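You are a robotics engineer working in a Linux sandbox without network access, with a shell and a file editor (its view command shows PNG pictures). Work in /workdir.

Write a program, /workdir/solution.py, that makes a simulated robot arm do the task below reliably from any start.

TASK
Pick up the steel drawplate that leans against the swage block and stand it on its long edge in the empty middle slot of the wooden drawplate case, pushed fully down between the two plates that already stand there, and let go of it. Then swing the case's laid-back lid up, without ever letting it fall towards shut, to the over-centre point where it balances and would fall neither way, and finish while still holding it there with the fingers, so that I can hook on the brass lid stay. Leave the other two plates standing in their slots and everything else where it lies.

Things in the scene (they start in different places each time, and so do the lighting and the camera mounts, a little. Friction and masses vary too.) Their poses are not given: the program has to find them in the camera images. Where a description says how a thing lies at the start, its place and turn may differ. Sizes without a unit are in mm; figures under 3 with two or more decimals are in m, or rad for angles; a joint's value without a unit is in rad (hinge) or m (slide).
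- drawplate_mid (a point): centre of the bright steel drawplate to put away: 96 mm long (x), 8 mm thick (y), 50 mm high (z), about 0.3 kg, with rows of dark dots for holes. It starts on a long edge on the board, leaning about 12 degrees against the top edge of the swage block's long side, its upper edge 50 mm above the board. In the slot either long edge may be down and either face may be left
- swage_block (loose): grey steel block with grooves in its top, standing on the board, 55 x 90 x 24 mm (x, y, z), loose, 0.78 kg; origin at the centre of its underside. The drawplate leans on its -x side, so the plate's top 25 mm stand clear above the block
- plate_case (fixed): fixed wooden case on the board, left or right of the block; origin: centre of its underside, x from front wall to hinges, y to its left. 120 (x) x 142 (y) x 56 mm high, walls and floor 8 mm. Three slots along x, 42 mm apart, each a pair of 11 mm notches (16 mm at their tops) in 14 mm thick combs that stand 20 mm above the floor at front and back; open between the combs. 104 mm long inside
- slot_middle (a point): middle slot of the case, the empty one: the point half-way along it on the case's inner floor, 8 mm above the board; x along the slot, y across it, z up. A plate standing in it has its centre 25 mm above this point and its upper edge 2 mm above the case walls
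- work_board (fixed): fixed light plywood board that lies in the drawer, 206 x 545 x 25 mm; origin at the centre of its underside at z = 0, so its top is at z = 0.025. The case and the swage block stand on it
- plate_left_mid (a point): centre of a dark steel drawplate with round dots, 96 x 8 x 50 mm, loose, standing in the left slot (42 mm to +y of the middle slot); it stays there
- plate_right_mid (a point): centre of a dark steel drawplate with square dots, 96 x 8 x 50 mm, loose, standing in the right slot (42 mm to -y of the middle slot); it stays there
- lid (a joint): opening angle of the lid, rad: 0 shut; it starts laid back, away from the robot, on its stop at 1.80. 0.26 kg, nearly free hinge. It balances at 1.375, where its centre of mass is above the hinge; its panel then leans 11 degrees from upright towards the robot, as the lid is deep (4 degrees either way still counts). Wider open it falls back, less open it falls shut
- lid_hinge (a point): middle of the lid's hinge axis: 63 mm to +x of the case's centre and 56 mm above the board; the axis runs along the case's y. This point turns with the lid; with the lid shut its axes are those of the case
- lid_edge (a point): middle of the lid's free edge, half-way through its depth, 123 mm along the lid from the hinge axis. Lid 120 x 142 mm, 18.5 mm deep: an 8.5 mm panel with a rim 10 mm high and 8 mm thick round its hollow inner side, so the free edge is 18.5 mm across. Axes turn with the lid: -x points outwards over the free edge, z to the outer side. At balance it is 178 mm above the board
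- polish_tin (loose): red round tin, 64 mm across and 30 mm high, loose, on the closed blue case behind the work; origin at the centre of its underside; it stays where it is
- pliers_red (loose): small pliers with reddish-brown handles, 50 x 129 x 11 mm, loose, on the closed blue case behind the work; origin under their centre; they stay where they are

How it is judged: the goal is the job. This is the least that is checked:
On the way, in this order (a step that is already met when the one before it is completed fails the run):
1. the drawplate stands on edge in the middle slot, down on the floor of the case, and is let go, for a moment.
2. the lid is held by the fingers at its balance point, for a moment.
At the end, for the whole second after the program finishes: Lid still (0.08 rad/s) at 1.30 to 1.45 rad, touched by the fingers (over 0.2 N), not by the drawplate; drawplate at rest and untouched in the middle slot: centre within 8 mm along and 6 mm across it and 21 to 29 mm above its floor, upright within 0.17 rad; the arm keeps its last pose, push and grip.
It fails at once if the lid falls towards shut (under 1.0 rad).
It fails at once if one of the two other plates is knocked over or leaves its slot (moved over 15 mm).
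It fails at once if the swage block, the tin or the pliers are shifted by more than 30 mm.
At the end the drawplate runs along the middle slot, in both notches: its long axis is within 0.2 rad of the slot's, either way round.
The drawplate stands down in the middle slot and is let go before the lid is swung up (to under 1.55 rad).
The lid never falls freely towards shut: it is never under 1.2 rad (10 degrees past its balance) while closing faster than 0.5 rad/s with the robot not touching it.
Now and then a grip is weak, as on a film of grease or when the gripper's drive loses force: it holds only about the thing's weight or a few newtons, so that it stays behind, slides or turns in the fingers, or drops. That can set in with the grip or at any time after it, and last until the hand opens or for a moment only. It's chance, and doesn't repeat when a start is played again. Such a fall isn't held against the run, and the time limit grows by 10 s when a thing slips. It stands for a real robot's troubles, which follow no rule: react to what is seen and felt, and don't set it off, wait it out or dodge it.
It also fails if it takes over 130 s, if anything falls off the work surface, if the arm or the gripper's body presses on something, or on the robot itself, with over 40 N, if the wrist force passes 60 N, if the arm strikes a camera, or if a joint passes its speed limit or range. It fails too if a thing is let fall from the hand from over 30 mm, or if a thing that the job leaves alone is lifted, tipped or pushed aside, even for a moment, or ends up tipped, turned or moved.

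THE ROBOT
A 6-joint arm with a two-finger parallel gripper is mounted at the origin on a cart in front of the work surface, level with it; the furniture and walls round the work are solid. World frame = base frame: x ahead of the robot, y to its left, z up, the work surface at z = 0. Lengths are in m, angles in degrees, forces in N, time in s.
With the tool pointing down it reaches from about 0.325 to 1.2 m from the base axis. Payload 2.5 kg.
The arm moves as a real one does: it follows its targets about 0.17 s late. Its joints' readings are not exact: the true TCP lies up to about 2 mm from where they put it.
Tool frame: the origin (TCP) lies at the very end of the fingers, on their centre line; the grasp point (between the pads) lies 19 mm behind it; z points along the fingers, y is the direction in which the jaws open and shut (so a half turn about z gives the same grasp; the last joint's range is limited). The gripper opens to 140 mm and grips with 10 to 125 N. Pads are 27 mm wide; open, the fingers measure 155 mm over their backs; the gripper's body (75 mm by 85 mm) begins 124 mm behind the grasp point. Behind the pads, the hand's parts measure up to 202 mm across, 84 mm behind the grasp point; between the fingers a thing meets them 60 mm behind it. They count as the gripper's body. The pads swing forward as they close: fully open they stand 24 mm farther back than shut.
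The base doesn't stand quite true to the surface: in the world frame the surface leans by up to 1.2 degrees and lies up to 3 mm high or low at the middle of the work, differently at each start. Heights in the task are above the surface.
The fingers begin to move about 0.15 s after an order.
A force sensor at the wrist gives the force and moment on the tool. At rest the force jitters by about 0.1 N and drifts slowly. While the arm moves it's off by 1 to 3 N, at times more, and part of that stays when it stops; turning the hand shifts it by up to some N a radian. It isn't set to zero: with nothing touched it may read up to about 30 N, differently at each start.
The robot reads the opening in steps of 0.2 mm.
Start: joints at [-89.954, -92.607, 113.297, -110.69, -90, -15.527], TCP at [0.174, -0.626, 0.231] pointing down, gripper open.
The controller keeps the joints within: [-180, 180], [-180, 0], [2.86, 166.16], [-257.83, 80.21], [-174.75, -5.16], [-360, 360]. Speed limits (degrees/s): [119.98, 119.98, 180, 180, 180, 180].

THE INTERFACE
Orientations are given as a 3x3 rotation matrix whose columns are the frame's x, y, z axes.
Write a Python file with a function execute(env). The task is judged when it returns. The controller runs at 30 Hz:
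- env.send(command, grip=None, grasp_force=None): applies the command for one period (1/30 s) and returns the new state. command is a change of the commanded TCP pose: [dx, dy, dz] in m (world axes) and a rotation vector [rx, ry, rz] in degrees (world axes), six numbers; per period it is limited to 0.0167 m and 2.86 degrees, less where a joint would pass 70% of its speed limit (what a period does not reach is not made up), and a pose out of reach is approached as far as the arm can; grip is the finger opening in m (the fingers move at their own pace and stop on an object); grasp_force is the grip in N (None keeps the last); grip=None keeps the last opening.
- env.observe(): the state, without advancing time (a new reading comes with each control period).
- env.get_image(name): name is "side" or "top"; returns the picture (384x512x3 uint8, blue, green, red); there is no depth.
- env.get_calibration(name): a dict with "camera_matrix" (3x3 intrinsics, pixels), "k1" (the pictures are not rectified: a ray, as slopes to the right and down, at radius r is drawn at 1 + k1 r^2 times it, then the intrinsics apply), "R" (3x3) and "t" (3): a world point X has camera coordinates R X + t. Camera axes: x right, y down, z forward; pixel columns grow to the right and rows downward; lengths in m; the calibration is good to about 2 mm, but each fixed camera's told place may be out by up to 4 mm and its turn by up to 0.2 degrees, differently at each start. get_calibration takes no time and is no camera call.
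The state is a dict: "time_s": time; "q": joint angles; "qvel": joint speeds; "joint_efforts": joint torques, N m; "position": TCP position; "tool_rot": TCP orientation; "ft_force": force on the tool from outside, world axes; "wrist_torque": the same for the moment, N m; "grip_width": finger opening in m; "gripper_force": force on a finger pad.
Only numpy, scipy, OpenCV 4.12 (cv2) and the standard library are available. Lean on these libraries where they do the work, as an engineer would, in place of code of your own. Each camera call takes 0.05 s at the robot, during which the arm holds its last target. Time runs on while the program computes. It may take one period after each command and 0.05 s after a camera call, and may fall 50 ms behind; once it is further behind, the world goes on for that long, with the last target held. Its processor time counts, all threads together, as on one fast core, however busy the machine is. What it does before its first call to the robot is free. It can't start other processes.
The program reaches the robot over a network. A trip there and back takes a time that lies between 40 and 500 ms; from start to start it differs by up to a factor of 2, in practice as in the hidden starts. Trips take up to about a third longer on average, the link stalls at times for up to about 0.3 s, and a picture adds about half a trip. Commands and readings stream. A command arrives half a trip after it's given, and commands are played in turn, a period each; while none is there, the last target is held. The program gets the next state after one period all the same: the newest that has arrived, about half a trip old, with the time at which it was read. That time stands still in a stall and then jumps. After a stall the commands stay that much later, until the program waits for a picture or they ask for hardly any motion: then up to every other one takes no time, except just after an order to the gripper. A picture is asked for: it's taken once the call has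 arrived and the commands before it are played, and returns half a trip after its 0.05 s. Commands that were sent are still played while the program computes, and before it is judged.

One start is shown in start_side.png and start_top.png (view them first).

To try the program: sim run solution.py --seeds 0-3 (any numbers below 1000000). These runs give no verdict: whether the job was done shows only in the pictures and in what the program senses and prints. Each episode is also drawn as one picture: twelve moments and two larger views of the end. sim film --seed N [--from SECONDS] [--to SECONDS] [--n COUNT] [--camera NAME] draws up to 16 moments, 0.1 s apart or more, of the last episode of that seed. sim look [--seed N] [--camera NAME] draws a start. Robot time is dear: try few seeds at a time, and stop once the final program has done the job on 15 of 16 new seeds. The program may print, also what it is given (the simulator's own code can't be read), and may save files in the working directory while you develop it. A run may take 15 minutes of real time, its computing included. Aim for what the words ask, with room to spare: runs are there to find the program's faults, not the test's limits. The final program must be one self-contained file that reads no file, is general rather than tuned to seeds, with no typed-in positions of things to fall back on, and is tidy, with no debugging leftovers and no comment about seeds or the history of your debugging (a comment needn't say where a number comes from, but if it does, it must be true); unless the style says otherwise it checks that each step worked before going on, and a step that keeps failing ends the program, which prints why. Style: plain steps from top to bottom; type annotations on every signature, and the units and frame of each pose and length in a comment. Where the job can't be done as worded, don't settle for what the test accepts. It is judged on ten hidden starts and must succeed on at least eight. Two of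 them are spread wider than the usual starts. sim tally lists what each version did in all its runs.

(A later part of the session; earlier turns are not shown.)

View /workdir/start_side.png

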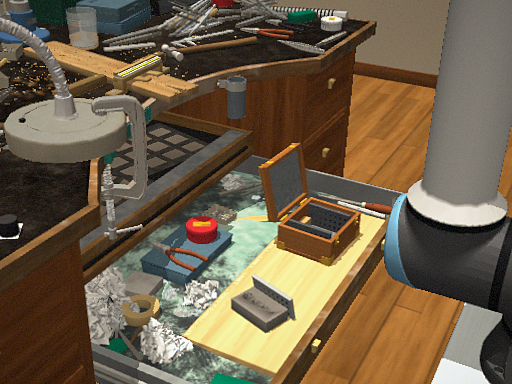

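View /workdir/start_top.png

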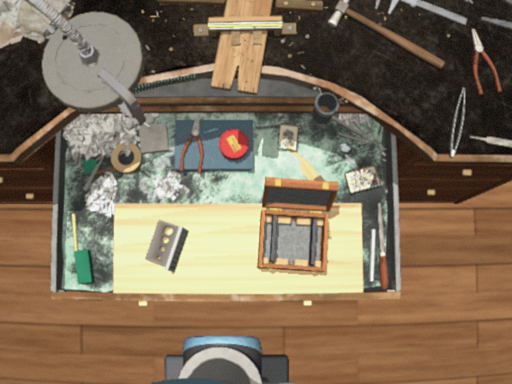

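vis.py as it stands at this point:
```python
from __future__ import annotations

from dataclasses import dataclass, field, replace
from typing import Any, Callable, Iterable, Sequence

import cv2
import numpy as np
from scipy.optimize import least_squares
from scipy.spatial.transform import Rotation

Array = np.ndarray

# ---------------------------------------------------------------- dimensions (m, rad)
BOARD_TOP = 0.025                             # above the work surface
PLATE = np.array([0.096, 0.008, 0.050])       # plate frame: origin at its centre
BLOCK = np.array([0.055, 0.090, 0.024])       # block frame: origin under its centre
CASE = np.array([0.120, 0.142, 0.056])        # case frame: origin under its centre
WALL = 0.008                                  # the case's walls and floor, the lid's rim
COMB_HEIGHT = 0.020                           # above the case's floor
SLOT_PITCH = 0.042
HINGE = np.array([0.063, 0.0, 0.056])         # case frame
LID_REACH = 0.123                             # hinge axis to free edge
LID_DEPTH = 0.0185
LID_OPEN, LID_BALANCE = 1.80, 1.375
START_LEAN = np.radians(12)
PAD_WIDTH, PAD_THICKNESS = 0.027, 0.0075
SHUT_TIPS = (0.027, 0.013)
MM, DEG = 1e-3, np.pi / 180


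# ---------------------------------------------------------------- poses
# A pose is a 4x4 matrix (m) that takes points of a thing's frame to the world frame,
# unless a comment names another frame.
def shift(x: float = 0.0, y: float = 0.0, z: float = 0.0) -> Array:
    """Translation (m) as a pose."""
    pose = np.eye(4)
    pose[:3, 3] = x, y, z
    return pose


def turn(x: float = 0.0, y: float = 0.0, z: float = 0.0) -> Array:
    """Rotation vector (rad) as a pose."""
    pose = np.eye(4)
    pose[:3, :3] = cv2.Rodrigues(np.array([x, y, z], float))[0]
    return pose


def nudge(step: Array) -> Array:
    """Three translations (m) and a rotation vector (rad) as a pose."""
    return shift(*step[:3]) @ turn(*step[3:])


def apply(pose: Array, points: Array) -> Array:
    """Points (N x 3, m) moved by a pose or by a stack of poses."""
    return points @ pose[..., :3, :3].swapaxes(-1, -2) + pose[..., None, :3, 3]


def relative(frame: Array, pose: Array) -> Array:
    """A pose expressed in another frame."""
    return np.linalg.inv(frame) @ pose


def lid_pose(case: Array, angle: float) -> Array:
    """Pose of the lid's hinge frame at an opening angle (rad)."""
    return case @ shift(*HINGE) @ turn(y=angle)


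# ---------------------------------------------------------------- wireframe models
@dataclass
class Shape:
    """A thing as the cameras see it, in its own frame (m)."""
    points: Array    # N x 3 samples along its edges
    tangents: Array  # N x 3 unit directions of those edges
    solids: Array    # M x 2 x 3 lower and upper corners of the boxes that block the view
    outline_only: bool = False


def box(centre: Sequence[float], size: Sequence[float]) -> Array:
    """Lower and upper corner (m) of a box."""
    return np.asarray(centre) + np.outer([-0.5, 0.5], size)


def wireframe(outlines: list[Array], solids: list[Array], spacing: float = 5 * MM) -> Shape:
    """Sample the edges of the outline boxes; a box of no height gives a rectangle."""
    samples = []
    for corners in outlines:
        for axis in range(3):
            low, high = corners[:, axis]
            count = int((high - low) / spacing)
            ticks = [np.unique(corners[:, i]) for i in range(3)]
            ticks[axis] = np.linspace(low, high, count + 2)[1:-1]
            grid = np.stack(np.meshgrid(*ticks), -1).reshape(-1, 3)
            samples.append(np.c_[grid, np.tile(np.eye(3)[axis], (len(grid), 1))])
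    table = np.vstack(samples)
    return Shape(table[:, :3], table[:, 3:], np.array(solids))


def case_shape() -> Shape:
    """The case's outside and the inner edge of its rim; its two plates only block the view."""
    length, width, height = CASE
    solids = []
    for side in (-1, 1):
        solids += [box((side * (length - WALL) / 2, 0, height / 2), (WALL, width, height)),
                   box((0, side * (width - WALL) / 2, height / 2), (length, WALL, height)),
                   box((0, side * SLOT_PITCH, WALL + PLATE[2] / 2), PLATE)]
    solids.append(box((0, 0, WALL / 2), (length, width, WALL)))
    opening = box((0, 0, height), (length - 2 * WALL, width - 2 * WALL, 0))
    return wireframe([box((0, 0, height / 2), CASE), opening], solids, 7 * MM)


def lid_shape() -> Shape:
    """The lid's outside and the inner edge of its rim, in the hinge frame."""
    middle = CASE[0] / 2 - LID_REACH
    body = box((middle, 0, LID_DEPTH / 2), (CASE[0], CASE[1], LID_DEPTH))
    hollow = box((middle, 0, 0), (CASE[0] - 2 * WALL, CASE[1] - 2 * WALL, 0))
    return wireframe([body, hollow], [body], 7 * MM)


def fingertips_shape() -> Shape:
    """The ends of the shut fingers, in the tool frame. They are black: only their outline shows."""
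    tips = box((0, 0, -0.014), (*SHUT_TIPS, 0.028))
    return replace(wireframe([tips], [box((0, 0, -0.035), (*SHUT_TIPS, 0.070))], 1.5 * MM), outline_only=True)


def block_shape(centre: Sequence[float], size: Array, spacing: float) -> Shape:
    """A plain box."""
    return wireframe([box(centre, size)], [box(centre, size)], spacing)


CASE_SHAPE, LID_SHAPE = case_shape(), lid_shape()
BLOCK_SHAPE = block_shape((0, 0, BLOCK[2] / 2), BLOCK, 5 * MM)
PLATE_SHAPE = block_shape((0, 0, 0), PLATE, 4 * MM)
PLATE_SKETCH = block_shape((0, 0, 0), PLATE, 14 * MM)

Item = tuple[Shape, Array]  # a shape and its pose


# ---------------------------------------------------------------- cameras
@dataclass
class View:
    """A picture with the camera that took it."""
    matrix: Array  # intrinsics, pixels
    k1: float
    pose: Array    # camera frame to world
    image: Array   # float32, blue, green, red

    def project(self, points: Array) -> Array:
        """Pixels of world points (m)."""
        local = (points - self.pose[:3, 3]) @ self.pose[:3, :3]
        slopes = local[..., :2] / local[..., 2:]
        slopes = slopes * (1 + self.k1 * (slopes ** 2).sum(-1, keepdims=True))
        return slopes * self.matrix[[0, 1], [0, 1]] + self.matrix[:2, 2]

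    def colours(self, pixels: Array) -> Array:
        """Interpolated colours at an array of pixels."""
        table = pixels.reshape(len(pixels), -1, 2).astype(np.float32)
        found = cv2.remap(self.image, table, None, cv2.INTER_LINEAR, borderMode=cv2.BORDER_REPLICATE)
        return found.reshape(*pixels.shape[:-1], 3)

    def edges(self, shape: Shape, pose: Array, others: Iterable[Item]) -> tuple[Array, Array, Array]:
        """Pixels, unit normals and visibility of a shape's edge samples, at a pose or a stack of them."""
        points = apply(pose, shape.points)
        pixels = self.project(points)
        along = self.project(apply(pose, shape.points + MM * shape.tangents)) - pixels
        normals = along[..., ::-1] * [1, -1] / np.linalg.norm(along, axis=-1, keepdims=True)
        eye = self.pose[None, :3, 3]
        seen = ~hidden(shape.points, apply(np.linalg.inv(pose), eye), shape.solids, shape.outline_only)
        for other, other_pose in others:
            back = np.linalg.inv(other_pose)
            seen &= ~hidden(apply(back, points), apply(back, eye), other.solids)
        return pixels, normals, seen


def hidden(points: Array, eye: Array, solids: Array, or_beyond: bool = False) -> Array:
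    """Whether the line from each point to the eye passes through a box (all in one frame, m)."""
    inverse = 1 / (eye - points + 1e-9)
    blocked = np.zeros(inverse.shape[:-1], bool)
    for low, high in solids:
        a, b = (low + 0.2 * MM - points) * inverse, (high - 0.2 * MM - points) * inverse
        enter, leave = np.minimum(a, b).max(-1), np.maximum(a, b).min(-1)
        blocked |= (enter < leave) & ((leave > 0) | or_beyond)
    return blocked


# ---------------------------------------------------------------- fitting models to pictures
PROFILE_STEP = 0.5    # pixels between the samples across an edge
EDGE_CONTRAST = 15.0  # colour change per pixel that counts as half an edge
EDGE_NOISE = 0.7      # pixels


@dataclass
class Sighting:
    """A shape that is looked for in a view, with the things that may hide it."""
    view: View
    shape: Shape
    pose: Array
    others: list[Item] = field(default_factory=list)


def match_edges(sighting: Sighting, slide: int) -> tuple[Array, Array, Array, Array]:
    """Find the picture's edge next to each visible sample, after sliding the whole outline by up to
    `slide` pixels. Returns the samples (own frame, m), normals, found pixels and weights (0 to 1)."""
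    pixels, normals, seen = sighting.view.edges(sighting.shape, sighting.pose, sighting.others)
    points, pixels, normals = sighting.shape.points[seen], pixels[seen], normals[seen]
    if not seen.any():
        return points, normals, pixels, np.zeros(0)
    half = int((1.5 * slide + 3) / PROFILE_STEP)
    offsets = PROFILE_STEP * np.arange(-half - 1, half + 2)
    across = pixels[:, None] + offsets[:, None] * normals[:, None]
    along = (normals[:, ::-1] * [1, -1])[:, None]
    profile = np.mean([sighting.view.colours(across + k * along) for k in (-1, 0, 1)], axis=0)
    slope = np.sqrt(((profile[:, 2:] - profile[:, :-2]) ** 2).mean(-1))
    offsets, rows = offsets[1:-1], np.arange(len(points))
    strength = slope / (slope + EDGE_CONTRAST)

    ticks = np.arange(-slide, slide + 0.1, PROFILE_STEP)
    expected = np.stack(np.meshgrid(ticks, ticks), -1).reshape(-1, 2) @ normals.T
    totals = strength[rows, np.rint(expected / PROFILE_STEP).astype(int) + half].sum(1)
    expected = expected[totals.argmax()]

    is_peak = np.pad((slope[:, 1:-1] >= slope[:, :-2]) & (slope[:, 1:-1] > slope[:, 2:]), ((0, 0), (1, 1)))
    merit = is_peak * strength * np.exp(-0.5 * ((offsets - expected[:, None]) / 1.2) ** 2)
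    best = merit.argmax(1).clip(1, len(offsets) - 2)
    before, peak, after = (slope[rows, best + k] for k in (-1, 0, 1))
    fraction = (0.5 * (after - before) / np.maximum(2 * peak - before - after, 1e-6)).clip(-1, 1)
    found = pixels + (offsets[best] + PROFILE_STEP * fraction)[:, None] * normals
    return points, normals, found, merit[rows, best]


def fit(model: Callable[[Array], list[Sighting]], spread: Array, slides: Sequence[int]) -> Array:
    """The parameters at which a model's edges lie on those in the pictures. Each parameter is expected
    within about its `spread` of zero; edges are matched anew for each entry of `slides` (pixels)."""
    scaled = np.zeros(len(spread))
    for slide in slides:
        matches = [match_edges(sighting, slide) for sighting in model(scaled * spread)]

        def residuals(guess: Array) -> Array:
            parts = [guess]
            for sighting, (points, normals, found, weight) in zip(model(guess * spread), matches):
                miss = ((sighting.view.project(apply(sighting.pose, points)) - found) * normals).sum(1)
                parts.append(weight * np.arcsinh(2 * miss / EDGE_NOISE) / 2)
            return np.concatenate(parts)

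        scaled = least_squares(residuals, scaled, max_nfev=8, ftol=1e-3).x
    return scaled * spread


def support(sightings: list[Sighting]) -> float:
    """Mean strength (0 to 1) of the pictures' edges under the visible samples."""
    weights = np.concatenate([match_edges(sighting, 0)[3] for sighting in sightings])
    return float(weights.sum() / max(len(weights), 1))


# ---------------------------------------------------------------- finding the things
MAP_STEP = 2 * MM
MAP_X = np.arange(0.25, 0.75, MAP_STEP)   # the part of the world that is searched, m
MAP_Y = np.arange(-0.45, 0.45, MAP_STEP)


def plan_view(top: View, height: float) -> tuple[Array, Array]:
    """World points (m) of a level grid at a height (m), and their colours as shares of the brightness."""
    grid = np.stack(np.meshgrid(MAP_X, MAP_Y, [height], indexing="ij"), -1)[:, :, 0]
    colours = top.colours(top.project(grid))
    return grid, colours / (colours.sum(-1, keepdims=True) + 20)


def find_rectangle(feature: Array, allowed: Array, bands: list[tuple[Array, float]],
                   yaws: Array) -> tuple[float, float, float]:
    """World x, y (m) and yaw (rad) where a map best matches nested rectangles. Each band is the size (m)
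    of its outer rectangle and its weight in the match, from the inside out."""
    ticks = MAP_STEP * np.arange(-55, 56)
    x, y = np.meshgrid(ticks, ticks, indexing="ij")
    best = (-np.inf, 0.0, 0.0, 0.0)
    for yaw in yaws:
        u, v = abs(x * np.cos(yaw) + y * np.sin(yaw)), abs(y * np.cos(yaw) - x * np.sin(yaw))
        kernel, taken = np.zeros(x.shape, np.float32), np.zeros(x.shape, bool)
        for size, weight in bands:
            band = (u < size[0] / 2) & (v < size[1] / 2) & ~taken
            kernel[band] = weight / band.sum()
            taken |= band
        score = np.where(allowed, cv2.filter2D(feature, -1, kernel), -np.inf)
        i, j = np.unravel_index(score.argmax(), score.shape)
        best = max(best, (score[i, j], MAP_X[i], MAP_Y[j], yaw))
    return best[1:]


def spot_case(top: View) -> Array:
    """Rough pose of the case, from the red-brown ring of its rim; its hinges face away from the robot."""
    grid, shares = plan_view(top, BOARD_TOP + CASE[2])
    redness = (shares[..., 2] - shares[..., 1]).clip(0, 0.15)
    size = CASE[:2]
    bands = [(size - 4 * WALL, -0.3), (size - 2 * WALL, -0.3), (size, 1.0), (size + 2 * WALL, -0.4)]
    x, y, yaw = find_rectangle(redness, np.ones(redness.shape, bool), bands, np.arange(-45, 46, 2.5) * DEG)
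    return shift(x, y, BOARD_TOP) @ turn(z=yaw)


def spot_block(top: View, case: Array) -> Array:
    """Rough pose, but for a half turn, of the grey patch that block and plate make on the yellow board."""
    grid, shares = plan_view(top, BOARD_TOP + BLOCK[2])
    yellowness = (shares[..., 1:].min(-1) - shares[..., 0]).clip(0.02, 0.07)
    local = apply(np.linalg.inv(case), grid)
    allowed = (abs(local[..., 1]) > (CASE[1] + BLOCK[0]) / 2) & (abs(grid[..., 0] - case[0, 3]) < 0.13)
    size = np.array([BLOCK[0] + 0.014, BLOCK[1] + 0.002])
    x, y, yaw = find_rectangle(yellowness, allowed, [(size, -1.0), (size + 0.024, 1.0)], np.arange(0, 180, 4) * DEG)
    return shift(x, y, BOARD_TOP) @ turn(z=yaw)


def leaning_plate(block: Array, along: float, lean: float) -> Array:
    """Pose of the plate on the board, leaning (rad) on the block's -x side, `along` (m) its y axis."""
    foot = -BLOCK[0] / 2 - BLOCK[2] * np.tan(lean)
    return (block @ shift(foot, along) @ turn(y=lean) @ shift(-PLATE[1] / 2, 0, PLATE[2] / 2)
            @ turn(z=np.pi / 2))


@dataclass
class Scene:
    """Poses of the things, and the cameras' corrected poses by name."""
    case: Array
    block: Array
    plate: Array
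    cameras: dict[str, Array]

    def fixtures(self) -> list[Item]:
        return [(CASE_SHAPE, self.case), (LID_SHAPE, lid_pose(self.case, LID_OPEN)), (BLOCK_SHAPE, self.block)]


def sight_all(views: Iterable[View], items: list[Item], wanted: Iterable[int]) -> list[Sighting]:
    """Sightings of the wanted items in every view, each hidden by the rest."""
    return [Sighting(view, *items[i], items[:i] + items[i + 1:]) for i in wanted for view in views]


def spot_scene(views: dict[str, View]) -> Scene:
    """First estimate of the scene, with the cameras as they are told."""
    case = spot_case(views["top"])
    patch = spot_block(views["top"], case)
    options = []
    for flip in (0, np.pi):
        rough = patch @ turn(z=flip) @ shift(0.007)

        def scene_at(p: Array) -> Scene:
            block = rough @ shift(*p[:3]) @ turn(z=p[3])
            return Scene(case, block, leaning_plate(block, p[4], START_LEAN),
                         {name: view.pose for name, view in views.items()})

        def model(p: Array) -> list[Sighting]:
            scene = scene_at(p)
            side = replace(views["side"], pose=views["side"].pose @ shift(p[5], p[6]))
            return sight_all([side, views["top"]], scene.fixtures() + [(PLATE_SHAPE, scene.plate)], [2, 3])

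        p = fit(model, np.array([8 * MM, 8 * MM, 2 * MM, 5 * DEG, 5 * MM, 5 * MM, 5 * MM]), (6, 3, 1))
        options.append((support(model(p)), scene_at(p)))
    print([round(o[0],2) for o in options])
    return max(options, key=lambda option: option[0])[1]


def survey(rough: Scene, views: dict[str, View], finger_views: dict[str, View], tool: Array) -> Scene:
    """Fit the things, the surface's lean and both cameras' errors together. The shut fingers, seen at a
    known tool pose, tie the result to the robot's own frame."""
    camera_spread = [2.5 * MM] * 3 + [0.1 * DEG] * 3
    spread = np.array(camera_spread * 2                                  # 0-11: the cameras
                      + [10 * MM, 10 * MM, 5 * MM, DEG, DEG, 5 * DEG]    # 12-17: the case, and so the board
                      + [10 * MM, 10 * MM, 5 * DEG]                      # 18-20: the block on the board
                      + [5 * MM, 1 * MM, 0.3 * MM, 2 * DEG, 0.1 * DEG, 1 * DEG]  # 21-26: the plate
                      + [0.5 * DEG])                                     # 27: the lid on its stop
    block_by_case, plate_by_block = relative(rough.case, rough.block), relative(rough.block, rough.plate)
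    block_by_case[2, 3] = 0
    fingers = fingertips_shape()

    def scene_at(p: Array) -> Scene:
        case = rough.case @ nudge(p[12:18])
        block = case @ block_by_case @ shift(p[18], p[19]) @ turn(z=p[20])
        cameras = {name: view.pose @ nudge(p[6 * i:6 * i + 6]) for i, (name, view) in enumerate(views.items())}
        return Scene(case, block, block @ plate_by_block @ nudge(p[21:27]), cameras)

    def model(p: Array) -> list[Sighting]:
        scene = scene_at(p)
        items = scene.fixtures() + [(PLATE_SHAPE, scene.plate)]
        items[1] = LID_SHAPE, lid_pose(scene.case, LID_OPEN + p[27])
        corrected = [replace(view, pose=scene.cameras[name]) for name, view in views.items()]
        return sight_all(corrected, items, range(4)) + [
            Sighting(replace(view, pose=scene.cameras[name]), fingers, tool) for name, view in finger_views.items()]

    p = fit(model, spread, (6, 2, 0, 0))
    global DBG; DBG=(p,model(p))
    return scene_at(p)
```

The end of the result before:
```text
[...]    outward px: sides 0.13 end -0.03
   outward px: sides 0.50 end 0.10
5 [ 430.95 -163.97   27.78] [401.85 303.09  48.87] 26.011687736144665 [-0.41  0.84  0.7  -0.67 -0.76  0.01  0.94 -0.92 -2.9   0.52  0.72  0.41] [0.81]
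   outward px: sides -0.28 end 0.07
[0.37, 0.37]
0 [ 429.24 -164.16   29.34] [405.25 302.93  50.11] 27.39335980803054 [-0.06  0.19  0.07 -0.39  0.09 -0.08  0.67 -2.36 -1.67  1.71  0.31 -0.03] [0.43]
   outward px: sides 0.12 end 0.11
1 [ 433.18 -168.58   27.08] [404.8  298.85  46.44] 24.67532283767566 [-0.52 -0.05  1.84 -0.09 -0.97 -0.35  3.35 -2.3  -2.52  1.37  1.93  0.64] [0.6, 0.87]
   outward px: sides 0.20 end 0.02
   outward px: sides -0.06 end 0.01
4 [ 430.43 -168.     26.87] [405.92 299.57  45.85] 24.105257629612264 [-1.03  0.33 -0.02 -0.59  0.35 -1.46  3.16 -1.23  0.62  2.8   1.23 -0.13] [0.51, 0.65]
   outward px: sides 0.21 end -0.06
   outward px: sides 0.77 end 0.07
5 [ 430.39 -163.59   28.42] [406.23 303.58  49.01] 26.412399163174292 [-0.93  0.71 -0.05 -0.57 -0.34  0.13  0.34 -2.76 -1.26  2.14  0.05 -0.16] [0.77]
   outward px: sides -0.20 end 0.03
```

```bash
cd /workdir; python3 - <<'E'
t=open('vis.py').read()
t=t.replace("SHUT_TIPS = (0.027, 0.013)","SHUT_TIPS = (0.0262, 0.013)                   # as they show in pictures")
a=t.index('def find_rectangle'); b=t.index('def leaning_plate')
t=t[:a]+'''def find_rectangles(feature: Array, allowed: Array, bands: list[tuple[Array, float]], yaws: Array,
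                    count: int) -> list[Array]:
    """Level poses on the board at the places where a map best matches nested rectangles. Each band is
    the size (m) of its outer rectangle and its weight in the match, from the inside out."""
    ticks = MAP_STEP * np.arange(-55, 56)
    x, y = np.meshgrid(ticks, ticks, indexing="ij")
    scores = []
    for yaw in yaws:
        u, v = abs(x * np.cos(yaw) + y * np.sin(yaw)), abs(y * np.cos(yaw) - x * np.sin(yaw))
        kernel, taken = np.zeros(x.shape, np.float32), np.zeros(x.shape, bool)
        for size, weight in bands:
            band = (u < size[0] / 2) & (v < size[1] / 2) & ~taken
            kernel[band] = weight / band.sum()
            taken |= band
        scores.append(cv2.filter2D(feature, -1, kernel))
    score, poses = np.where(allowed, np.max(scores, axis=0), -np.inf), []
    for _ in range(count):
        i, j = np.unravel_index(score.argmax(), score.shape)
        yaw = yaws[np.argmax([layer[i, j] for layer in scores])]
        poses.append(shift(MAP_X[i], MAP_Y[j], BOARD_TOP) @ turn(z=yaw))
        score[max(i - 20, 0):i + 20, max(j - 20, 0):j + 20] = -np.inf
    return poses


def spot_case(top: View) -> Array:
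    """Rough pose of the case, from the red-brown ring of its rim; its hinges face away from the robot."""
    grid, shares = plan_view(top, BOARD_TOP + CASE[2])
    redness = (shares[..., 2] - shares[..., 1]).clip(0, 0.15)
    size = CASE[:2]
    bands = [(size - 4 * WALL, -0.3), (size - 2 * WALL, -0.3), (size, 1.0), (size + 2 * WALL, -0.4)]
    options = find_rectangles(redness, np.ones(redness.shape, bool), bands, np.arange(-45, 46, 2.5) * DEG, 3)
    return max(options, key=lambda pose: support([Sighting(top, CASE_SHAPE, pose)], slide=2))


def spot_grey_patches(top: View, case: Array, height: float, size: Array, count: int) -> list[Array]:
    """Rough poses, but for a half turn, of grey rectangles of a size (m) on the yellow board beside the
    case, seen at a height (m) above the board."""
    grid, shares = plan_view(top, case[2, 3] + height)
    yellowness = (shares[..., 1:].min(-1) - shares[..., 0]).clip(0.02, 0.07)
    yellowness[shares[..., 2] - shares[..., 1] > 0.12] = 0.035  # brown wood is neither board nor steel
    local = apply(np.linalg.inv(case), grid)
    allowed = (abs(local[..., 1]) > CASE[1] / 2 + 0.02) & (abs(grid[..., 0] - case[0, 3]) < 0.14)
    bands = [(size, -1.0), (size + 0.024, 1.0)]
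    return find_rectangles(yellowness, allowed, bands, np.arange(0, 180, 4) * DEG, count)


'''+t[b:]
t=t.replace('''    patch = spot_block(views["top"], case)
    options = []
    for flip in (0, np.pi):
''','''    patches = spot_grey_patches(views["top"], case, BLOCK[2], BLOCK[:2] + [0.014, 0.002], 3)
    options = []
    for patch, flip in product(patches, (0, np.pi)):
''').replace("from typing","from itertools import product\nfrom typing")
t=t.replace('''def support(sightings: list[Sighting]) -> float:''','''def support(sightings: list[Sighting], slide: int = 0) -> float:''').replace("match_edges(sighting, 0)[3]","match_edges(sighting, slide)[3]")
t=t.replace("    print([round(o[0],2) for o in options])\n","")
open('vis.py','w').write(t)
E
cat > mot.py <<'E'


def hand_shape(opening: float) -> Shape:
    """The hand at an opening (m), in the tool frame; it only blocks the view."""
    solids = [box((0, 0, -0.200), (0.075, 0.130, 0.270))]
    for side in (-1, 1):
        solids += [box((0, side * (opening + PAD_THICKNESS) / 2, -0.034), (PAD_WIDTH + 4 * MM, PAD_THICKNESS, 0.072))]
    return Shape(np.zeros((0, 3)), np.zeros((0, 3)), np.array(solids))


class Failure(Exception):
    """A step could not be done."""


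RATE = 30.0
DOWN = turn(x=np.pi)


class Robot:
    def __init__(self, env: Any) -> None:
        self.env = env
        self.state = env.observe()
        self.target = self.tool()
        self.cameras: dict[str, Array] = {}

    def tool(self) -> Array:
        pose = shift(*self.state["position"])
        pose[:3, :3] = self.state["tool_rot"]
        return pose

    def look(self, name: str) -> View:
        told = self.env.get_calibration(name)
        pose = shift(*told["t"])
        pose[:3, :3] = told["R"]
        return View(np.array(told["camera_matrix"]), told["k1"], self.cameras.get(name, np.linalg.inv(pose)),
                    self.env.get_image(name).astype(np.float32))

    def look_both(self) -> dict[str, View]:
        return {name: self.look(name) for name in ("side", "top")}

    def step(self, pose: Array, opening: float | None = None, force: float | None = None) -> None:
        spin = Rotation.from_matrix(pose[:3, :3] @ self.target[:3, :3].T).as_rotvec(degrees=True)
        self.state = self.env.send(np.r_[pose[:3, 3] - self.target[:3, 3], spin], opening, force)
        self.target = pose

    def move(self, goal: Array, speed: float = 0.25, stop: Callable[[], bool] = lambda: False) -> bool:
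        start = self.target
        travel = goal[:3, 3] - start[:3, 3]
        spin = Rotation.from_matrix(goal[:3, :3] @ start[:3, :3].T).as_rotvec()
        duration = max(np.linalg.norm(travel) / speed, np.linalg.norm(spin) / (45 * DEG), 
                       2 * np.sqrt(np.linalg.norm(travel)), 0.1)
        for u in np.linspace(0, 1, int(duration * RATE) + 2)[1:]:
            share = u * u * (3 - 2 * u)
            pose = turn(*(share * spin)) @ start
            pose[:3, 3] = start[:3, 3] + share * travel
            self.step(pose)
            if stop():
                return False
        return True

    def settle(self) -> Array:
        forces = []
        for _ in range(int(3 * RATE)):
            self.step(self.target)
            error = relative(self.target, self.tool())
            if np.linalg.norm(error[:3, 3]) < 1 * MM and abs(self.state["qvel"]).max() < 0.6:
                forces.append(self.state["ft_force"])
            if len(forces) == 8:
                return np.mean(forces[4:], axis=0)
        raise Failure("the arm does not reach its target")

    def grip(self, opening: float, force: float) -> float:
        self.step(self.target, opening, force)
        before, readings = self.state["grip_width"], {}
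        for _ in range(int(2.5 * RATE)):
            self.step(self.target)
            readings[self.state["time_s"]] = self.state["grip_width"]
            last = list(readings.values())[-6:]
            if len(last) == 6 and np.ptp(last) < 0.3 * MM and (abs(last[0] - before) > MM or abs(last[0] - opening) < MM):
                break
        return self.state["grip_width"]


GRIP_DEPTH = 0.018
HOLD = shift(z=PLATE[2] / 2 - GRIP_DEPTH) @ DOWN  # tool in the plate's frame


def at_height(pose: Array, z: float) -> Array:
    return shift(z=z - pose[2, 3]) @ pose


def execute(env: Any) -> None:
    r = Robot(env)
    r.step(r.target, 0.0, 20)
    views = r.look_both()
    rough = spot_scene(views)
    mid = (rough.case[:3, 3] + rough.block[:3, 3]) / 2
    r.move(shift(mid[0], mid[1], 0.23) @ turn(x=40 * DEG) @ DOWN)
    r.settle()
    scene = survey(rough, views, r.look_both(), r.tool())
    print('survey', r.state['time_s'], np.round([support([x]) for x in DBG[1]], 2), scene.case[:3, 3], scene.plate[:3, 3])
    r.cameras = scene.cameras
    plate = scene.plate
    if plate[0, 0] < 0:
        plate = plate @ turn(z=np.pi)
    grasp = plate @ HOLD
    r.step(r.target, 0.026, 20)
    r.move(at_height(grasp @ shift(z=-0.05), 0.2))
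    r.move(grasp @ shift(z=-0.028))
    f0 = r.settle()
    r.move(grasp, 0.025)
    f1 = r.settle()
    w = r.grip(0, 50)
    f2 = r.settle()
    print('grip', r.state['time_s'], w, f1 - f0, f2 - f0, r.state['gripper_force'])
    r.move(grasp @ shift(z=-0.008), 0.02)
    f3 = r.settle()
    print('lifted', f3 - f0, r.state['grip_width'])
    hover = scene.case @ shift(z=CASE[2] + 0.012 + PLATE[2] / 2) @ HOLD
    r.move(at_height(r.target, hover[2, 3] + 0.003), 0.1)
    r.move(hover, 0.15)
    f4 = r.settle()
    side = r.look("side")
    tool = r.tool()
    others = scene.fixtures() + [(hand_shape(PLATE[1]), tool)]
    pl = lambda p: tool @ np.linalg.inv(HOLD) @ shift(p[0], 0, p[1]) @ turn(y=p[2])
    model = lambda p: [Sighting(side, PLATE_SHAPE, pl(p), others)]
    p = fit(model, np.array([5 * MM, 5 * MM, 5 * DEG]), (4, 1, 0))
    print('hover', r.state['time_s'], f4 - f0, r.state['grip_width'], r.state['gripper_force'], p / [MM, MM, DEG], support(model(p)))
    if r.state['grip_width'] < 0.005:
        r.move(shift(0.3, -0.45, 0.25) @ DOWN); r.settle(); r.look_both()
        return
    hold = relative(pl(p), tool)
    r.step(r.target, 0.0, 10)
    at = lambda h: scene.case @ shift(z=h + PLATE[2] / 2) @ hold
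    r.move(at(0.062), 0.02)
    f5 = r.settle()
    for h, v in ((0.052, 0.006), (0.031, 0.025), (0.021, 0.005), (0.011, 0.008), (0.005, 0.002)):
        ok = r.move(at(h), v, lambda: np.linalg.norm(r.state['ft_force'] - f5) > 5)
        f = r.settle()
        print(h, ok, r.state['time_s'], scene.case[:3, :3].T @ (f - f5), relative(scene.case, r.tool() @ np.linalg.inv(hold))[:3, 3] * 1e3 - [0, 0, 25], r.state['gripper_force'])
        if not ok: break
    r.grip(0.024, 10)
    r.move(shift(z=0.04) @ r.target, 0.06)
    r.move(at_height(r.target, 0.24))
    r.move(shift(0.3, -0.45, 0.25) @ turn(z=-60 * DEG) @ DOWN)
    r.settle()
    views = r.look_both()
    slot = scene.case @ shift(z=WALL + PLATE[2] / 2)
    model = lambda p: [Sighting(v, PLATE_SHAPE, slot @ nudge(p), scene.fixtures()) for v in views.values()]
    p = fit(model, np.array([4 * MM] * 3 + [3 * DEG] * 3), (3, 1, 0))
    print('seated', r.state['time_s'], p[:3] / MM, p[3:] / DEG, support(model(p)))

    def lid_grasp(angle: float) -> Array:
        rim = lid_pose(scene.case, angle) @ shift(WALL / 2 - LID_REACH, 0, LID_DEPTH / 2)
        pose = lid_pose(scene.case, LID_BALANCE - np.pi / 2) @ turn(z=-np.pi / 2) @ DOWN
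        pose[:3, 3] = rim[:3, 3]
        return pose @ shift(z=0.015)

    r.step(r.target, 0.04, 10)
    r.move(lid_grasp(LID_OPEN) @ shift(z=-0.06))
    r.move(lid_grasp(LID_OPEN) @ shift(z=-0.03))
    f0 = r.settle()
    r.move(lid_grasp(LID_OPEN), 0.03)
    f1 = r.settle()
    w = r.grip(0, 10)
    print('lid', r.state['time_s'], w, f1 - f0, r.settle() - f0)
    for u in np.linspace(0, 1, 100):
        r.step(lid_grasp(LID_OPEN + (LID_BALANCE - LID_OPEN) * u * u * (3 - 2 * u)))
    f = r.settle()
    side = r.look('side')
    others = [scene.fixtures()[0], (hand_shape(LID_DEPTH), r.tool())]
    model = lambda p: [Sighting(side, LID_SHAPE, lid_pose(scene.case, LID_BALANCE + p[0]), others)]
    p = fit(model, np.array([0.1]), (4, 1, 0))
    print('end', r.state['time_s'], r.state['grip_width'], r.state['gripper_force'], f - f0, LID_BALANCE + p, support(model(p)))
E
cat > wrap.py <<'E'


import pickle as _pk, time as _tm, os as _os
np.set_printoptions(precision=2, suppress=True, linewidth=200)
class _Rec:
    def __init__(s, env): s.e=env; s.log=[]; s.ims=[]; s.last=None
    def observe(s): return s.e.observe()
    def get_calibration(s,n): return s.e.get_calibration(n)
    def send(s,c,g=None,f=None):
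        st=s.e.send(c,g,f); s.log.append((c,g,f,st)); s.last=st; return st
    def get_image(s,n):
        im=s.e.get_image(n); s.ims.append((n,im,s.last)); return im
_ex=execute
def execute(env):
    rec=_Rec(env); f=f'data/r_{_tm.time():.3f}_{_os.getpid()}.pkl'; print(f)
    cal={n:env.get_calibration(n) for n in('side','top')}
    try: _ex(rec)
    finally: _pk.dump((rec.log,rec.ims,cal),open(f,'wb'))
E
cat > go.sh <<'E'
#!/bin/bash
cat vis.py mot.py $EXTRA wrap.py > dev.py
sim run dev.py --seeds $1 > out.txt
python3 - <<'P'
import re,os
t=open('out.txt').read()
for m in re.finditer(r'seed (\d+):.*?(data/r_\S+)',t,re.S):
    if os.path.exists(m[2]): os.rename(m[2],f'data/r{int(m[1]):03d}{os.environ.get("TAG","")}.pkl')
print(re.sub(r' *data/r_\S+\n','',t))
P
E
chmod +x go.sh; OMP_NUM_THREADS=1 python3 tv.py | cut -c1-200 | sed -n '17,19p'; ./go.sh 1-2
```

```text
data/d016.pkl 0.78 0.25 [ 449.6  -142.52   26.88] [-0.55  0.06] plate [ 0.03 -0.52  0.02] [-1.07 -0.01 -0.15  0.1 ] [0.75 0.63 0.63 0.61 0.72 0.6  0.71 0.73]
data/d017.pkl 0.78 0.30 [445.41 133.17  28.79] [ 0.63 -0.43] plate [-1.06 -0.08 -0.09] [ 1.07 -0.    0.3   0.26] [0.68 0.55 0.61 0.48 0.65 0.61 0.74 0.63]
data/d018.pkl 0.73 0.23 [ 460.04 -165.79   22.22] [ 0.45 -0.93] plate [ 0.07 -0.98 -0.09] [-0.88  0.   -0.07  0.04] [0.76 0.66 0.66 0.59 0.69 0.71 0.68 0.75]
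seed 1: stopped at 35.20 s: the program stopped with an error, or used up its computing time (35.2 s, 0.78 s of it while the program computed)
  peaks (forces smoothed over 0.04 s; joint_speed as a share of its limit): {'wrist_N': 58.31, 'joint_speed': 0.53}
  printed:
    Traceback (most recent call last):
      File "/workdir/dev.py", line 582, in execute
        try: _ex(rec)
             ~~~^^^^^
      File "/workdir/dev.py", line 530, in execute
        f = r.settle()
      File "/workdir/dev.py", line 460, in settle
        raise Failure("the arm does not reach its target")
    program.Failure: the arm does not reach its target
    survey 5.7 [0.67 0.6  0.61 0.54 0.62 0.67 0.69 0.69 0.71 0.83] [ 0.43 -0.17  0.03] [0.46 0.05 0.05]
    grip 13.9167 0.005267 [-0.12  0.1   0.18] [-0.59 -0.03  3.36] 51.23675286769867
    lifted [-0.12 -0.57 -2.96] 0.005267
    hover 18.6 [-0.33  0.13 -2.76] 0.005038 50.62423825263977 [-0.38 -1.06  2.09] 0.695379191208768
    0.052 True 23.2083 [ 0.01  0.32 -0.02] [-0.16  0.24 51.81] 50.65583109855652
    0.031 True 25.05 [ 0.01  0.12 -0.06] [-0.18  0.21 30.79] 50.65525710582733
    0.021 True 27.6667 [-0.02  0.13 -0.12] [-0.15  0.23 20.93] 50.656102895736694
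    0.011 True 29.7667 [ 0.05  0.14 -0.03] [-0.16  0.25 10.81] 50.65542161464691
seed 2: stopped at 32.86 s: the program stopped with an error, or used up its computing time (32.86 s, 0.82 s of it while the program computed)
  peaks (forces smoothed over 0.04 s; joint_speed as a share of its limit): {'wrist_N': 46.58, 'joint_speed': 0.26}
  printed:
    Traceback (most recent call last):
      File "/workdir/dev.py", line 582, in execute
        try: _ex(rec)
             ~~~^^^^^
      File "/workdir/dev.py", line 530, in execute
        f = r.settle()
      File "/workdir/dev.py", line 460, in settle
        raise Failure("the arm does not reach its target")
    program.Failure: the arm does not reach its target
    survey 5.8417 [0.71 0.67 0.66 0.54 0.69 0.71 0.7  0.73 0.82 0.78] [0.46 0.11 0.03] [ 0.44 -0.15  0.05]
    grip 14.175 0.005267 [-0.03 -0.04  0.15] [-0.76  0.09  3.12] 51.31772339344025
    lifted [-0.04 -0.96 -2.29] 0.005267
    hover 19.2 [ 0.01  0.03 -2.28] 0.005267 50.823453068733215 [-1.5   0.89 -0.58] 0.6972364778568022
    0.052 True 23.8167 [ 0.01 -0.04  0.14] [-0.26 -0.05 51.87] 19.568221271038055
    0.031 True 25.7 [-0.04 -0.07  0.12] [-0.25 -0.03 30.87] 19.567378163337708
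    0.021 True 28.3417 [ 0.12 -0.04  0.07] [-0.26 -0.04 20.95] 19.568138122558594
seed 1 drawn, picture: /workdir/pics/film_26_1.png
seed 2 drawn, picture: /workdir/pics/film_26_2.png
2 run
```

```bash
cd /workdir; cat > lg.py <<'E'
import pickle,sys,numpy as np
np.set_printoptions(precision=2,suppress=True,linewidth=200)
log,ims,cal=pickle.load(open(f'data/r{sys.argv[1]}.pkl','rb'))
t0,t1,k=float(sys.argv[2]),float(sys.argv[3]),int(sys.argv[4])
f0=None
for i,(c,g,f,s) in enumerate(log):
    if t0<=s['time_s']<=t1 and (i%k==0 or g is not None or f is not None):
        if f0 is None: f0=s['ft_force'];m0=s['wrist_torque']
        print(f"{s['time_s']:.2f}",s['position']*1e3,s['ft_force']-f0,(s['wrist_torque']-m0),f"w{s['grip_width']*1e3:.1f} g{s['gripper_force']:.1f} cz{c[2]*1e3:.2f}",g if g is not None else '',f or '')
E
python3 lg.py 001 30 34 5; echo; python3 lg.py 002 28.3 32 5; echo;  python3 lg.py 002 12.8 15.5 4; python3 lg.py 002 19 23 8
```

View /workdir/pics/film_26_2.png

```text
30.02 [ 433.7  -166.34   70.4 ] [0. 0. 0.] [0. 0. 0.] w5.0 g50.7 cz-0.03  
30.18 [ 433.69 -166.34   70.4 ] [0.08 0.09 0.11] [-0.   -0.01  0.01] w5.0 g50.7 cz-0.04  
30.33 [ 433.7  -166.34   70.4 ] [-0.03 -0.01  0.13] [0. 0. 0.] w5.0 g50.7 cz-0.06  
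30.51 [ 433.71 -166.35   70.41] [ 0.15 -0.05  0.08] [-0.   -0.01  0.01] w5.0 g50.7 cz-0.07  
30.67 [ 433.68 -166.31   70.29] [0.08 0.08 0.11] [-0.   -0.01  0.  ] w5.0 g50.7 cz-0.08  
30.84 [ 433.68 -166.32   70.09] [0.1  0.05 0.1 ] [ 0. -0. -0.] w5.0 g50.7 cz-0.09  
31.02 [ 433.69 -166.33   69.85] [ 0.07 -0.03  0.04] [-0.  0. -0.] w5.0 g50.7 cz-0.10  
31.18 [ 433.68 -166.32   69.52] [0.14 0.12 0.09] [-0. -0. -0.] w5.0 g50.7 cz-0.10  
31.35 [ 433.69 -166.32   69.19] [0.04 0.   0.23] [-0.01 -0.   -0.01] w5.0 g50.7 cz-0.10  
31.52 [ 433.66 -166.32   68.77] [0.04 0.01 0.26] [ 0.   -0.01  0.  ] w5.0 g50.7 cz-0.10  
31.68 [ 433.68 -166.34   68.37] [ 0.01  0.01 -0.04] [ 0.    0.   -0.01] w5.0 g50.7 cz-0.09  
31.82 [ 433.63 -166.33   67.9 ] [-0.15  0.02  0.15] [-0.   -0.01 -0.01] w5.0 g50.7 cz-0.09  
32.02 [ 433.95 -166.63   67.73] [-1.3   1.14  8.88] [0.4  0.49 0.01] w5.0 g51.5 cz0.00  
32.17 [ 434.26 -166.92   67.67] [-2.34  1.76 15.63] [0.68 0.85 0.01] w5.0 g52.2 cz0.00  
32.34 [ 434.56 -167.24   67.57] [-3.41  2.47 22.67] [0.94 1.22 0.03] w5.0 g52.9 cz0.00  
32.51 [ 434.84 -167.51   67.49] [-4.39  3.01 29.15] [1.18 1.56 0.03] w5.0 g53.5 cz0.00  
32.64 [ 435.03 -167.7    67.46] [-4.85  3.35 31.9 ] [1.29 1.71 0.02] w5.0 g53.8 cz0.00  
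32.85 [ 435.1  -167.8    67.48] [-5.14  3.35 32.69] [1.32 1.76 0.03] w5.0 g53.9 cz0.00  
33.00 [ 435.09 -167.77   67.45] [-5.2   3.4  32.86] [1.33 1.79 0.03] w5.0 g53.9 cz0.00  
33.18 [ 435.1  -167.79   67.47] [-5.13  3.36 32.88] [1.34 1.8  0.02] w5.0 g53.9 cz0.00  
33.35 [ 435.1  -167.81   67.47] [-5.24  3.44 32.76] [1.33 1.8  0.01] w5.0 g53.9 cz0.00  
33.51 [ 435.08 -167.78   67.44] [-5.17  3.43 32.86] [1.33 1.8  0.03] w5.0 g53.9 cz0.00  
33.68 [ 435.08 -167.76   67.42] [-5.16  3.34 32.85] [1.33 1.79 0.04] w5.0 g53.9 cz0.00  
33.85 [ 435.07 -167.75   67.43] [-5.05  3.36 32.79] [1.33 1.79 0.04] w5.0 g53.9 cz0.00  

28.44 [458.22 105.64  77.07] [0. 0. 0.] [0. 0. 0.] w6.9 g19.6 cz-0.10  
28.61 [458.21 105.64  77.03] [ 0.09 -0.02  0.08] [-0.02  0.    0.  ] w6.9 g19.6 cz-0.25  
28.77 [458.2  105.66  77.01] [ 0.   -0.07  0.02] [-0.01 -0.   -0.  ] w6.9 g19.6 cz-0.35  
28.92 [458.18 105.66  77.01] [ 0.01 -0.13  0.12] [-0. -0. -0.] w6.9 g19.6 cz-0.39  
29.10 [458.22 105.62  76.81] [ 0.17 -0.17  0.15] [ 0.   -0.    0.01] w6.9 g19.6 cz-0.38  
29.27 [458.24 105.65  75.95] [ 0.04 -0.28 -0.04] [0.01 0.   0.  ] w6.9 g19.6 cz-0.32  
29.44 [458.22 105.68  74.44] [ 0.06 -0.08  0.39] [-0. -0. -0.] w6.9 g19.6 cz-0.20  
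29.61 [458.25 105.69  72.64] [-0.02 -0.15  0.12] [-0.01 -0.   -0.01] w6.9 g19.6 cz-0.02  
29.76 [458.26 105.71  70.91] [-0.33  0.09 -0.01] [-0. -0.  0.] w6.9 g19.6 cz0.00  
29.91 [458.68 105.69  69.69] [-3.86  0.13 15.23] [0.19 1.38 0.02] w6.9 g21.0 cz0.00  
30.10 [460.01 105.52  69.46] [-10.14   0.78  39.03] [0.55 3.77 0.04] w6.9 g23.3 cz0.00  
30.26 [460.54 105.45  69.4 ] [-11.75   1.19  45.63] [0.64 4.39 0.05] w6.9 g23.9 cz0.00  
30.43 [460.69 105.42  69.41] [-12.33   1.27  47.02] [0.66 4.56 0.06] w6.9 g24.1 cz0.00  
30.59 [460.66 105.41  69.37] [-12.59   1.26  47.41] [0.66 4.65 0.04] w6.9 g24.1 cz0.00  
30.75 [460.68 105.44  69.36] [-11.86   1.19  46.19] [0.65 4.36 0.04] w6.9 g24.0 cz0.00  
30.90 [460.7  105.43  69.37] [-11.83   1.08  46.25] [0.64 4.36 0.05] w6.9 g24.0 cz0.00  
31.09 [460.68 105.42  69.36] [-11.82   1.15  46.16] [0.66 4.35 0.05] w6.9 g24.0 cz0.00  
31.24 [460.69 105.44  69.37] [-11.86   1.18  46.32] [0.65 4.35 0.06] w6.9 g24.0 cz0.00  
31.43 [460.68 105.44  69.36] [-11.85   1.23  46.21] [0.64 4.35 0.04] w6.9 g24.0 cz0.00  
31.60 [460.66 105.44  69.35] [-11.76   1.15  46.16] [0.65 4.35 0.05] w6.9 g24.0 cz0.00  
31.75 [460.68 105.4   69.36] [-11.75   1.04  46.19] [0.65 4.37 0.05] w6.9 g24.0 cz0.00  
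31.92 [460.68 105.42  69.36] [-11.82   1.21  46.14] [0.65 4.36 0.05] w6.9 g24.0 cz0.00  

12.83 [ 443.76 -151.01   53.56] [0. 0. 0.] [0. 0. 0.] w26.1 g0.0 cz0.00  
12.96 [ 443.78 -151.01   53.53] [ 0.13 -0.1  -0.09] [-0.01 -0.01 -0.02] w26.1 g0.0 cz0.00 0 50
13.07 [ 443.77 -151.03   53.55] [ 0.03 -0.2   0.06] [-0.01 -0.02  0.  ] w26.1 g0.0 cz0.00  
13.23 [ 443.76 -151.     53.51] [-0.1  -0.04 -0.06] [0.01 0.   0.  ] w26.1 g0.0 cz0.00  
13.37 [ 443.73 -151.04   53.51] [-0.1  -0.09 -0.05] [-0.01 -0.01  0.  ] w26.1 g0.0 cz0.00  
13.47 [ 443.78 -151.01   53.53] [ 0.04 -0.1  -0.12] [-0.   -0.01 -0.  ] w26.1 g0.0 cz0.00  
13.62 [ 443.76 -151.01   53.52] [-0.01 -0.09 -0.  ] [-0.   -0.02 -0.  ] w26.1 g0.0 cz0.00  
13.78 [ 443.87 -151.15   53.69] [-0.73  0.28  3.16] [-0.15  0.32 -0.05] w5.3 g51.3 cz0.00  
13.88 [ 443.9  -151.14   53.68] [-0.71  0.16  2.89] [-0.15  0.3  -0.05] w5.3 g51.3 cz0.00  
14.02 [ 443.9  -151.16   53.7 ] [-0.78  0.04  2.96] [-0.15  0.31 -0.04] w5.3 g51.3 cz0.00  
14.18 [ 443.89 -151.16   53.69] [-0.8   0.15  2.94] [-0.15  0.3  -0.05] w5.3 g51.3 cz0.00  
14.30 [ 443.89 -151.14   53.69] [-0.68  0.15  2.99] [-0.15  0.32 -0.05] w5.3 g51.3 cz0.71  
14.43 [ 443.88 -151.16   53.7 ] [-0.78  0.12  2.82] [-0.15  0.3  -0.05] w5.3 g51.3 cz0.88  
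14.56 [ 443.88 -151.16   53.7 ] [-0.67  0.05  2.88] [-0.15  0.31 -0.04] w5.3 g51.3 cz0.37  
14.69 [ 443.9  -151.15   53.7 ] [-0.72  0.18  2.88] [-0.16  0.3  -0.04] w5.3 g51.3 cz0.00  
14.82 [ 443.87 -151.07   53.75] [ 0.11 -0.73 -0.1 ] [-0.25 -0.06  0.03] w5.3 g51.0 cz0.00  
14.96 [ 443.62 -150.72   54.6 ] [-0.5  -1.61 -2.64] [-0.3   0.02  0.05] w5.3 g50.7 cz0.00  
15.11 [ 443.63 -150.14   57.54] [-0.7  -0.78 -2.36] [-0.22  0.01  0.03] w5.3 g50.8 cz0.00  
15.22 [ 443.73 -149.7    59.87] [ 0.06 -0.67 -2.32] [-0.13  0.01  0.03] w5.3 g50.8 cz0.00  
15.36 [ 443.71 -149.49   60.93] [-0.13 -0.64 -2.31] [-0.15  0.01  0.03] w5.3 g50.8 cz0.00  
20.09 [456.27 105.34 124.87] [0. 0. 0.] [0. 0. 0.] w5.3 g50.8 cz0.00 0.0 10
20.23 [456.3  105.33 124.9 ] [ 0.11  0.12 -0.08] [ 0.   -0.01 -0.01] w5.3 g50.8 cz-0.81  
20.50 [456.31 105.34 124.9 ] [ 0.02  0.02 -0.09] [-0.01  0.01 -0.01] w5.3 g50.8 cz0.00  
20.76 [456.38 105.32 124.75] [-0.03  0.15  0.17] [ 0.    0.01 -0.01] w5.3 g50.8 cz0.00  
21.04 [457.4  105.15 119.92] [0.13 0.49 0.28] [-0.01 -0.04 -0.  ] w5.3 g50.8 cz0.00  
21.30 [457.84 105.11 118.09] [-0.08  0.16 -0.03] [-0.   -0.04 -0.  ] w5.3 g50.8 cz0.00  
21.57 [457.86 105.09 117.97] [-0.04 -0.02 -0.05] [-0.01 -0.02 -0.  ] w5.3 g50.8 cz-0.08  
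21.81 [457.89 105.1  118.03] [ 0.01  0.07 -0.04] [-0.   -0.04  0.  ] w5.3 g50.8 cz-0.21  
22.08 [457.85 105.11 117.98] [ 0.08 -0.01  0.05] [-0.01 -0.03 -0.01] w6.9 g19.6 cz-0.29  
22.33 [457.9  105.1  117.56] [ 0.13 -0.06  0.14] [-0.   -0.04 -0.  ] w6.9 g19.6 cz-0.30  
22.64 [457.9  105.16 115.78] [ 0.09 -0.25  0.26] [-0.02 -0.04 -0.  ] w6.9 g19.6 cz-0.25  
22.91 [457.91 105.17 113.55] [-0.08 -0.24 -0.02] [-0.01 -0.02 -0.01] w6.9 g19.6 cz-0.14
```

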